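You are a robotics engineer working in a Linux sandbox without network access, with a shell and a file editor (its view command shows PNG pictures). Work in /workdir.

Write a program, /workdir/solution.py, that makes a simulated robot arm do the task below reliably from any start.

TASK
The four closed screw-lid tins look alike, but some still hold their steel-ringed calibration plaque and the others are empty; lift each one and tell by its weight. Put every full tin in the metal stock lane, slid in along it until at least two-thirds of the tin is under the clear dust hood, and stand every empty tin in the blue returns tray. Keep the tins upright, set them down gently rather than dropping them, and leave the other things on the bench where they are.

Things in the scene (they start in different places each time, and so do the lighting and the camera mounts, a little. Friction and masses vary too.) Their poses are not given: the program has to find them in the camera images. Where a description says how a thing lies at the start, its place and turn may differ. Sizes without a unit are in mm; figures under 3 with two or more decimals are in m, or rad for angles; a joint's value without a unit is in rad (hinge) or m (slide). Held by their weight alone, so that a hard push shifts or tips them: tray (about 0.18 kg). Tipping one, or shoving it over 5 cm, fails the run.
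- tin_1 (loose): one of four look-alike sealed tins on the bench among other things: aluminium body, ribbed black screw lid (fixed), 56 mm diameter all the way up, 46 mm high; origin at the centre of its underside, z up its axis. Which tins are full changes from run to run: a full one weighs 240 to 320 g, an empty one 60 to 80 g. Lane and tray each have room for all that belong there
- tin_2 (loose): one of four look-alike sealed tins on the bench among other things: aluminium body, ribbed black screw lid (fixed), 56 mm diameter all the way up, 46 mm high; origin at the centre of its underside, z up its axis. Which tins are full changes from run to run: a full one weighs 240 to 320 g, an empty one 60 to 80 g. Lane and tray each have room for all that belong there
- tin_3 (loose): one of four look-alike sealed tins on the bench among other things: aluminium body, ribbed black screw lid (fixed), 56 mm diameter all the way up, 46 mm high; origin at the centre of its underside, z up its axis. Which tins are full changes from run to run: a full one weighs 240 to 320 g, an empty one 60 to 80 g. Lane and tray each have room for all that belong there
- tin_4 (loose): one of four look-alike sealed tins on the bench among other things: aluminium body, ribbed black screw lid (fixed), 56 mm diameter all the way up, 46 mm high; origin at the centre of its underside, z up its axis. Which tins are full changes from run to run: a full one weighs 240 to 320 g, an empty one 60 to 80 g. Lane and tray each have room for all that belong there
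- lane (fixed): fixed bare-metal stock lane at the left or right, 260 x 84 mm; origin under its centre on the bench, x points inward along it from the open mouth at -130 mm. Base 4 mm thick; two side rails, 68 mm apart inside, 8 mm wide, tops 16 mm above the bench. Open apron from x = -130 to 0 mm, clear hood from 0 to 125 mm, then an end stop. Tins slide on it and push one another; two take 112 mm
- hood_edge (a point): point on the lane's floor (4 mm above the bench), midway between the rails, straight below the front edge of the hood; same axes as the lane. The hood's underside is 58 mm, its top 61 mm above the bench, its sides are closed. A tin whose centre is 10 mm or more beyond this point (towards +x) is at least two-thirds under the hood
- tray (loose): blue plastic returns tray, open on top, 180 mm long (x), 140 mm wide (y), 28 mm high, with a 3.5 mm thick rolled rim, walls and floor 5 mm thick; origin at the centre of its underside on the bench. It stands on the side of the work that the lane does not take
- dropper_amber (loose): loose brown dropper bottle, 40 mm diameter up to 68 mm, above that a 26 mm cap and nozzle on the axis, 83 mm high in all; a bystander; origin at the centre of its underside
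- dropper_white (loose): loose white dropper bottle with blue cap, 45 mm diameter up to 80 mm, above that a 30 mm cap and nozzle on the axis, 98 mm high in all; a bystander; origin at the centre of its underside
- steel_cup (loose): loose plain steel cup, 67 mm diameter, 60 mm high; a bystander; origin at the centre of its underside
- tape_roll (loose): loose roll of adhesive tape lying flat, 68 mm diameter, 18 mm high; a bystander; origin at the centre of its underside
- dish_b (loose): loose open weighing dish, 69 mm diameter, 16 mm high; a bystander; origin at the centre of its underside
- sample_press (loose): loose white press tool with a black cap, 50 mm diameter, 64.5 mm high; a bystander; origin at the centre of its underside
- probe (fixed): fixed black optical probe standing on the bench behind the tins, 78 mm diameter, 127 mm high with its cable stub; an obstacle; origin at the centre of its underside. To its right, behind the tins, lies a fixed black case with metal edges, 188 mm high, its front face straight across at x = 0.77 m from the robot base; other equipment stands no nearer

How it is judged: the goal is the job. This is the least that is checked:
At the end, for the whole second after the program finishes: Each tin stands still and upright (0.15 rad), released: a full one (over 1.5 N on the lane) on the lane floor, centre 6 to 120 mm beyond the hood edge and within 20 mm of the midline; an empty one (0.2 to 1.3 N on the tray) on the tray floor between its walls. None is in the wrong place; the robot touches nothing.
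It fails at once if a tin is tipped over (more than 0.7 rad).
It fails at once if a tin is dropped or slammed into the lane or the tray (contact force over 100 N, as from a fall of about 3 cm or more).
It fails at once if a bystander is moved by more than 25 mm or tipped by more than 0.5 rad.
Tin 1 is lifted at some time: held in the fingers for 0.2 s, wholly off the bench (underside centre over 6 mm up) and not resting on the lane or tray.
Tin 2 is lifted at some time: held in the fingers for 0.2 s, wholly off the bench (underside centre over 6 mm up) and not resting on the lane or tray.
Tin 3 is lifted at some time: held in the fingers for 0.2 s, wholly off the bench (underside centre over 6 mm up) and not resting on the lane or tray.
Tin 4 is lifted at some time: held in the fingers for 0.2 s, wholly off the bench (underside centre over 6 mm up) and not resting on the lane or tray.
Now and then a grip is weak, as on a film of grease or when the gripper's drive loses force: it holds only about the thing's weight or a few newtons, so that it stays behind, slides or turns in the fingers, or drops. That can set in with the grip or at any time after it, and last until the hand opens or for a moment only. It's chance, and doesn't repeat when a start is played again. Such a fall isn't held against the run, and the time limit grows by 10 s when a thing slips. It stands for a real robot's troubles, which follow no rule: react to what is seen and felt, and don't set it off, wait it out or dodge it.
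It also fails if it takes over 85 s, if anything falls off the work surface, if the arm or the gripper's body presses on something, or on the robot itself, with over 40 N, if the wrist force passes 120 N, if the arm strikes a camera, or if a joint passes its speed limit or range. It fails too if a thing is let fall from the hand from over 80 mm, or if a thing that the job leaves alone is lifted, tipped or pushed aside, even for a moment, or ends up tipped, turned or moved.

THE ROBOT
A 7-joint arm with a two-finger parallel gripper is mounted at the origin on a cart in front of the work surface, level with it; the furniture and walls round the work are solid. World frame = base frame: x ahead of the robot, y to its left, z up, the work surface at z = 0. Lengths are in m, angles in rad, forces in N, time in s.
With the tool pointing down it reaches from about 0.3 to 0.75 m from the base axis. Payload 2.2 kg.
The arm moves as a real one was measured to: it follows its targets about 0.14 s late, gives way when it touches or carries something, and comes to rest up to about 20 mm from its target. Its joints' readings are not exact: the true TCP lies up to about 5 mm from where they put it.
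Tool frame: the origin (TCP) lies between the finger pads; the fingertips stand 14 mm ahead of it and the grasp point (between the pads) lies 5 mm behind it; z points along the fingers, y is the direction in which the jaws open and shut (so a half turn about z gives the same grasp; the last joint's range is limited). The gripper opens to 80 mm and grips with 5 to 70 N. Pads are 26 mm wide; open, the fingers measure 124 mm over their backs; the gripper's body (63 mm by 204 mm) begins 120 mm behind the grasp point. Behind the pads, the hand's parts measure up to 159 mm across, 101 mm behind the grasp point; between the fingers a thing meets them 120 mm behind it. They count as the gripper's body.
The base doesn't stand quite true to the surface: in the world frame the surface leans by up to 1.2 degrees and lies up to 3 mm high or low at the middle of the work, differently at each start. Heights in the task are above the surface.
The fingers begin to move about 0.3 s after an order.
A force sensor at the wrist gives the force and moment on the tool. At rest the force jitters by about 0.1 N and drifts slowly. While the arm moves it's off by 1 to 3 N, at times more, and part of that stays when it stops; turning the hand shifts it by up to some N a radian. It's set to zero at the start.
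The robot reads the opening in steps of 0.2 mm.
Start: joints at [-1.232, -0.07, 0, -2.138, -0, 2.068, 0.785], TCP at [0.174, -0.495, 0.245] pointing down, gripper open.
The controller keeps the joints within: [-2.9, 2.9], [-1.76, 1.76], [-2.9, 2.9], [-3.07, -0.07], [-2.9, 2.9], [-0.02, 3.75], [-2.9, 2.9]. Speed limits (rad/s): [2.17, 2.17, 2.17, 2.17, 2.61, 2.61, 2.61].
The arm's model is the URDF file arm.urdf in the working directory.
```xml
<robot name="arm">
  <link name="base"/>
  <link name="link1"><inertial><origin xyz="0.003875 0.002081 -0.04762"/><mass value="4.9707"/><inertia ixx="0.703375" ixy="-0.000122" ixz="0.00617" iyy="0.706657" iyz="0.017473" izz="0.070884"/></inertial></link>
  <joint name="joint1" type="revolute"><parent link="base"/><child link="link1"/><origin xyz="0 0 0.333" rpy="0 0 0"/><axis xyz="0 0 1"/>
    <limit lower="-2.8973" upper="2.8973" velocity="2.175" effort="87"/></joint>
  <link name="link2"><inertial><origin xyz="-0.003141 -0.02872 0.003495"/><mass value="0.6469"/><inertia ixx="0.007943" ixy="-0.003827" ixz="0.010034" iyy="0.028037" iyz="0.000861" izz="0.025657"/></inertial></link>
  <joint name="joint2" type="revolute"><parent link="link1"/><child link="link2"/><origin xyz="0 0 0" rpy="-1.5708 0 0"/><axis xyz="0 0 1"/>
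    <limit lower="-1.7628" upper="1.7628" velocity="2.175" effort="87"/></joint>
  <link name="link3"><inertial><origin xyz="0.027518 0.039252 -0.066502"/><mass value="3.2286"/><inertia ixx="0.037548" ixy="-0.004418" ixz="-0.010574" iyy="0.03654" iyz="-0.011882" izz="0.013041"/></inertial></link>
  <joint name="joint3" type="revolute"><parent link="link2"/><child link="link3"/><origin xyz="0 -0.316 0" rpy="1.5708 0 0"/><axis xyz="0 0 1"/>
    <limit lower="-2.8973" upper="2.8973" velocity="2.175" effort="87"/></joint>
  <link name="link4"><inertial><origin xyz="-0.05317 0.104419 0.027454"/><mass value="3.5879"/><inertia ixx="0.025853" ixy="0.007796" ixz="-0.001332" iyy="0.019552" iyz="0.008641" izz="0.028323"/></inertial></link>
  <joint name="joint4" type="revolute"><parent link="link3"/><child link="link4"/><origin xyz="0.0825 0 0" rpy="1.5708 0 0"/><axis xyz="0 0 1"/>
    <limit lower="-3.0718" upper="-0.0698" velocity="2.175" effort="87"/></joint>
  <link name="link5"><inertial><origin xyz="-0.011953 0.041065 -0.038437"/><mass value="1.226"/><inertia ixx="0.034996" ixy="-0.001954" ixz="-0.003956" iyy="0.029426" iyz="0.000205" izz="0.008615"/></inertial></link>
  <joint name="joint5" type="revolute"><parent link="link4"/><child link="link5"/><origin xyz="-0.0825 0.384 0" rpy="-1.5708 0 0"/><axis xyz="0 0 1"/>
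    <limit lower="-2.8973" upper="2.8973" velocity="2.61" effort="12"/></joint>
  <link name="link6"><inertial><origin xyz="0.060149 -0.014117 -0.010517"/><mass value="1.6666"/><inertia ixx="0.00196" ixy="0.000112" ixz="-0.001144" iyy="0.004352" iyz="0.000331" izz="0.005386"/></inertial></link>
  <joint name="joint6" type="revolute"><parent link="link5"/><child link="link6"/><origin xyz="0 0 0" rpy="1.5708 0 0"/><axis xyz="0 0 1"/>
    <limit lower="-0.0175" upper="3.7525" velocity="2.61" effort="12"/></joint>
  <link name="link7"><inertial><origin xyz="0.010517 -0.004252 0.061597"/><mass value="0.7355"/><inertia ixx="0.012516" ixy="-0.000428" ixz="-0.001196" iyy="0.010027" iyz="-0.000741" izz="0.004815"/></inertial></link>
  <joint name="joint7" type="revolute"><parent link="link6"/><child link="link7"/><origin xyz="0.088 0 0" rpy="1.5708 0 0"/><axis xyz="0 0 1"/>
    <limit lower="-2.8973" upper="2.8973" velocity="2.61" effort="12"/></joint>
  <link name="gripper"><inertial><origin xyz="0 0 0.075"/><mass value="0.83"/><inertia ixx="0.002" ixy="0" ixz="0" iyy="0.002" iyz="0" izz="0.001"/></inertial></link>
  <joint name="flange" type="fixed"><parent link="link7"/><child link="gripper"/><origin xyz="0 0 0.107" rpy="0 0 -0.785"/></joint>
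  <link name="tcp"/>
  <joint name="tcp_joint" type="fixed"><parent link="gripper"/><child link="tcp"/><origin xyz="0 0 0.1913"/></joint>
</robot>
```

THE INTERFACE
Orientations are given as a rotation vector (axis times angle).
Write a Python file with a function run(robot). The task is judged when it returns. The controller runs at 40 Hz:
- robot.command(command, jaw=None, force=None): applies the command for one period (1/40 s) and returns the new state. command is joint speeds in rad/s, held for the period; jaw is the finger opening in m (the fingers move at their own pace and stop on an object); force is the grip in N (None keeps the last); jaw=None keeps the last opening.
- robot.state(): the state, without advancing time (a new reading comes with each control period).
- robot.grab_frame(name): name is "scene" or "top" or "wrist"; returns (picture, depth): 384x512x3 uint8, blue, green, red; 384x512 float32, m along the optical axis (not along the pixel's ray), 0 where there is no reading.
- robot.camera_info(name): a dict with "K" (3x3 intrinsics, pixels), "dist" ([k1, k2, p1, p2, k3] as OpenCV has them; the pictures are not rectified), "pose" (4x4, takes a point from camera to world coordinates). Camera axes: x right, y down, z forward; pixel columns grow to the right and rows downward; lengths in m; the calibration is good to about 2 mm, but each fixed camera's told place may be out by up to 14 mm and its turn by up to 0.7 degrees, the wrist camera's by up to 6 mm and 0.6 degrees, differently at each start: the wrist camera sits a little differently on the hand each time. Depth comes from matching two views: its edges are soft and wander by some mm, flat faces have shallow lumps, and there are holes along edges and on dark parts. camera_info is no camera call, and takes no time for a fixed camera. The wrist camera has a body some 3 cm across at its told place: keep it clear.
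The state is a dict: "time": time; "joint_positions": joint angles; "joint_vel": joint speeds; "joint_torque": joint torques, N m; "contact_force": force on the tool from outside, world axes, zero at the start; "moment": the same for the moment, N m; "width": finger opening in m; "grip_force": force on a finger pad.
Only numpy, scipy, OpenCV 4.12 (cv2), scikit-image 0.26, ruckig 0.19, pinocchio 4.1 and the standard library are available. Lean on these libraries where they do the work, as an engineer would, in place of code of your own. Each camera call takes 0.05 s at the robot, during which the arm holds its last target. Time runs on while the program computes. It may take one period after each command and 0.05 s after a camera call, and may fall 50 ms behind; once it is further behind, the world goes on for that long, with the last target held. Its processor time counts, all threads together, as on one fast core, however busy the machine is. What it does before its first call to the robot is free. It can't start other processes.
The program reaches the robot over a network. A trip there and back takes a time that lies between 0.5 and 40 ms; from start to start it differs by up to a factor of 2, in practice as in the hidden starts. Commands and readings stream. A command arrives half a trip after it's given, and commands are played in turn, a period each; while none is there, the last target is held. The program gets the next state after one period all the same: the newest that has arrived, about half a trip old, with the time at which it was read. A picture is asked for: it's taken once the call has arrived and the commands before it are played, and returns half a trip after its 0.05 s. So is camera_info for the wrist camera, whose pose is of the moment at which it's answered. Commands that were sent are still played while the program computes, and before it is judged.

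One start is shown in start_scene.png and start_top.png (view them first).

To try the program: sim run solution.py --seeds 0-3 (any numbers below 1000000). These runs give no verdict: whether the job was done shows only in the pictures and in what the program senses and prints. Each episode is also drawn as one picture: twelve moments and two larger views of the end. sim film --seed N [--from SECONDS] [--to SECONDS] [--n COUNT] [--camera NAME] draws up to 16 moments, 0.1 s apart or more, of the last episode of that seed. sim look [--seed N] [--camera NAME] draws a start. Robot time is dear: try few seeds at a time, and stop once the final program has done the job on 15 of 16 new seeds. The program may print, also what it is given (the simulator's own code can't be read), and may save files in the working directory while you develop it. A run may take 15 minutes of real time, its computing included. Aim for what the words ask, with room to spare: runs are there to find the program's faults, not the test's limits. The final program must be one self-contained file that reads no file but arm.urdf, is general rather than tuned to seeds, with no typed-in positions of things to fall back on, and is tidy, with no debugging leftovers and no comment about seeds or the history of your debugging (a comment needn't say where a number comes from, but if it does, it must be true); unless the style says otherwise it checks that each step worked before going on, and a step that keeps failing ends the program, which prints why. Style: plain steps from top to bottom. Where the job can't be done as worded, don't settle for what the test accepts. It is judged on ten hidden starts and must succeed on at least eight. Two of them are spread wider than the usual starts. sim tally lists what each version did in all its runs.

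View /workdir/start_scene.png

View /workdir/start_top.png

```bash
cd /workdir; ls -la; sim --help; sim run --help; sim look --help; sim film --help; nproc; python3 --version
```

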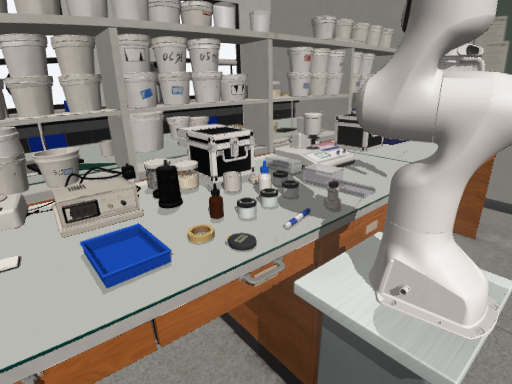

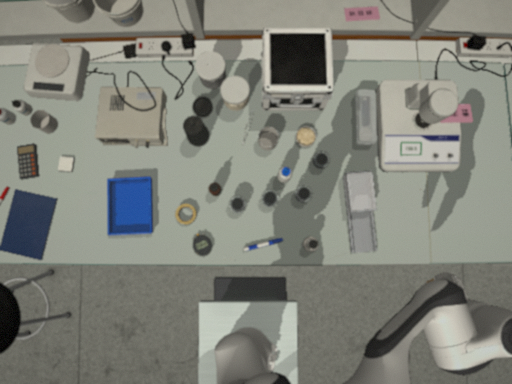

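```text
total 564
drwxr-xr-x  3 agent agent   4096 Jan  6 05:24 .
drwxr-xr-x 23 root  root    4096 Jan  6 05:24 ..
-rw-r--r--  1 agent agent   3568 Jan  1  1970 arm.urdf
drwxr-xr-x  2 agent agent   4096 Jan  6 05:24 pics
-rw-r--r--  1 agent agent 272827 Jan  1  1970 start_scene.png
-rw-r--r--  1 agent agent 284593 Jan  1  1970 start_top.png
usage: sim [-h] {run,look,film,tally} ...

positional arguments:
  {run,look,film,tally}

options:
  -h, --help            show this help message and exit
usage: sim run [-h] [--seeds SEEDS] [--film] program

positional arguments:
  program

options:
  -h, --help     show this help message and exit
  --seeds SEEDS
  --film
usage: sim look [-h] [--seed SEED] [--camera CAMERA]

options:
  -h, --help       show this help message and exit
  --seed SEED
  --camera CAMERA
usage: sim film [-h] [--seed SEED] [--from START] [--to STOP] [--n N]
                [--camera CAMERA]

options:
  -h, --help       show this help message and exit
  --seed SEED
  --from START
  --to STOP
  --n N
  --camera CAMERA
4
Python 3.13.15
```

```bash
cd /workdir; cat > cap.py <<'E'
import numpy as np, pickle, time, os
def run(robot):
    d={}
    for n in ("top","scene","wrist"):
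        d[n]=(robot.grab_frame(n),robot.camera_info(n))
    d['s']=robot.state()
    os.makedirs('data',exist_ok=True)
    k=len(os.listdir('data'))
    pickle.dump(d,open('data/c%d_%d.pkl'%(k,int(time.time()*1000)%100000),'wb'))
    print(k,d['s'])
    for n in ("top","scene","wrist"): print(n,d[n][1])
E
time sim run cap.py --seeds 0-1; ls data pics; sim tally
```

```bash
cd /workdir; for s in 1 2 3 4 5 6; do sim look --seed $s --camera top; done; ls pics
```

```text
seed 0: ran (1.47 s)
  peaks (forces smoothed over 0.04 s; joint_speed as a share of its limit): {'wrist_N': 0.1, 'joint_speed': 0.0}
  printed:
    1 {'time': 0.175, 'joint_positions': array([-1.23199864e+00, -6.89139818e-02,  2.54777566e-05, -2.13797792e+00,
            4.85437315e-06,  2.06781769e+00,  7.85000986e-01]), 'joint_vel': array([-0.00079527,  0.00358615, -0.00017691, -0.00160021,  0.00010378,
           -0.00015484,  0.00289039]), 'joint_torque': array([ -0.10497612, -27.73365158,  -0.16249478,  22.85417354,
             0.5517217 ,   2.45320166,  -0.06071351]), 'contact_force': array([0.02340492, 0.17115017, 0.0785153 ]), 'moment': array([ 0.00730727, -0.00237046,  0.00070323]), 'grip_force': 0.0, 'width': 0.080472}
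    top {'K': array([[412.19952596,   0.        , 251.08381554],
           [  0.        , 412.19952596, 189.47724256],
           [  0.        ,   0.        ,   1.        ]]), 'dist': array([-0.07408202,  0.        ,  0.        ,  0.        ,  0.        ]), 'pose': array([[-0.0030418 , -0.99266006,  0.12089979,  0.36419431],
           [-0.99994751,  0.00420228,  0.00934493, -0.02711551],
           [-0.00978439, -0.12086501, -0.99262073,  1.34899517],
           [ 0.        ,  0.        ,  0.        ,  1.        ]])}
    scene {'K': array([[300.01708452,   0.        , 255.38241366],
           [  0.        , 300.01708452, 191.87923428],
           [  0.        ,   0.        ,   1.        ]]), 'dist': array([-0.0657471,  0.       ,  0.       ,  0.       ,  0.       ]), 'pose': array([[-0.64645418, -0.24414443,  0.72283504, -0.20493452],
           [-0.76211468,  0.25103365, -0.5967942 ,  0.51593952],
           [-0.03575194, -0.9366833 , -0.34834781,  0.36762989],
           [ 0.        ,  0.        ,  0.        ,  1.        ]])}
    wrist {'K': array([[321.29194642,   0.        , 254.53457248],
           [  0.        , 321.29194642, 193.97988736],
           [  0.        ,   0.        ,   1.        ]]), 'dist': array([-0.01547589,  0.        ,  0.        ,  0.        ,  0.        ]), 'pose': array([[-9.43186312e-01, -3.22845066e-01, -7.85534449e-02,
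             2.01723387e-01],
           [-3.32264141e-01,  9.16200461e-01,  2.24002804e-01,
            -5.59258915e-01],
           [-3.47497780e-04,  2.37376872e-01, -9.71417572e-01,
             4.15623053e-01],
           [ 0.00000000e+00,  0.00000000e+00,  0.00000000e+00,
             1.00000000e+00]])}
seed 1: ran (1.47 s)
  peaks (forces smoothed over 0.04 s; joint_speed as a share of its limit): {'wrist_N': 0.08, 'joint_speed': 0.0}
  printed:
    0 {'time': 0.1667, 'joint_positions': array([-1.23200125e+00, -6.89069794e-02, -1.96033316e-06, -2.13797336e+00,
           -2.11395746e-06,  2.06782073e+00,  7.84999003e-01]), 'joint_vel': array([-2.06747668e-03,  3.63215194e-03, -3.63316016e-03, -2.07778896e-03,
           -1.29521555e-03, -5.15314048e-05,  6.61817048e-04]), 'joint_torque': array([  0.45193561, -27.9025345 ,   0.41832506,  22.79730828,
             0.59779854,   2.43348143,  -0.06758775]), 'contact_force': array([-0.01766333,  0.18295526, -0.09638717]), 'moment': array([-0.00257107, -0.00451682, -0.00360911]), 'grip_force': 0.0, 'width': 0.080472}
    top {'K': array([[412.19952596,   0.        , 251.08381554],
           [  0.        , 412.19952596, 189.47724256],
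           [  0.        ,   0.        ,   1.        ]]), 'dist': array([-0.07408202,  0.        ,  0.        ,  0.        ,  0.        ]), 'pose': array([[-1.89365629e-02, -9.96534272e-01,  8.09990867e-02,
             3.75738529e-01],
           [-9.99820253e-01,  1.87987846e-02, -2.46331200e-03,
            -1.83068386e-02],
           [ 9.32090446e-04, -8.10311740e-02, -9.96711132e-01,
             1.33757268e+00],
           [ 0.00000000e+00,  0.00000000e+00,  0.00000000e+00,
             1.00000000e+00]])}
    scene {'K': array([[300.01708452,   0.        , 255.38241366],
           [  0.        , 300.01708452, 191.87923428],
           [  0.        ,   0.        ,   1.        ]]), 'dist': array([-0.0657471,  0.       ,  0.       ,  0.       ,  0.       ]), 'pose': array([[-0.61439272, -0.27950018,  0.73783551, -0.17948869],
           [-0.78899549,  0.21435516, -0.57579335,  0.54110955],
           [ 0.0027755 , -0.93591213, -0.35222263,  0.36430396],
           [ 0.        ,  0.        ,  0.        ,  1.        ]])}
    wrist {'K': array([[321.29194642,   0.        , 254.53457248],
           [  0.        , 321.29194642, 193.97988736],
           [  0.        ,   0.        ,   1.        ]]), 'dist': array([-0.01547589,  0.        ,  0.        ,  0.        ,  0.        ]), 'pose': array([[-9.43195192e-01, -3.22820765e-01, -7.85466966e-02,
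             2.01709203e-01],
           [-3.32238932e-01,  9.16208258e-01,  2.24008303e-01,
            -5.59265747e-01],
           [-3.49399809e-04,  2.37379825e-01, -9.71416850e-01,
             4.15618098e-01],
           [ 0.00000000e+00,  0.00000000e+00,  0.00000000e+00,
             1.00000000e+00]])}
2 run
data:
c0_6252.pkl
c1_6367.pkl

pics:
version 1, cap.py: 2 runs, on seeds 0-1; peak wrist force 0 N, highest fall 0 mm, largest shift of a thing to be left alone 0 mm
The program as it stands hasn't run.

real	0m12.484s
user	0m0.034s
sys	0m0.013s
```

```text
picture: /workdir/pics/look_1.png
picture: /workdir/pics/look_2.png
picture: /workdir/pics/look_3.png
picture: /workdir/pics/look_4.png
picture: /workdir/pics/look_5.png
picture: /workdir/pics/look_6.png
look_1.png
look_2.png
look_3.png
look_4.png
look_5.png
look_6.png
```

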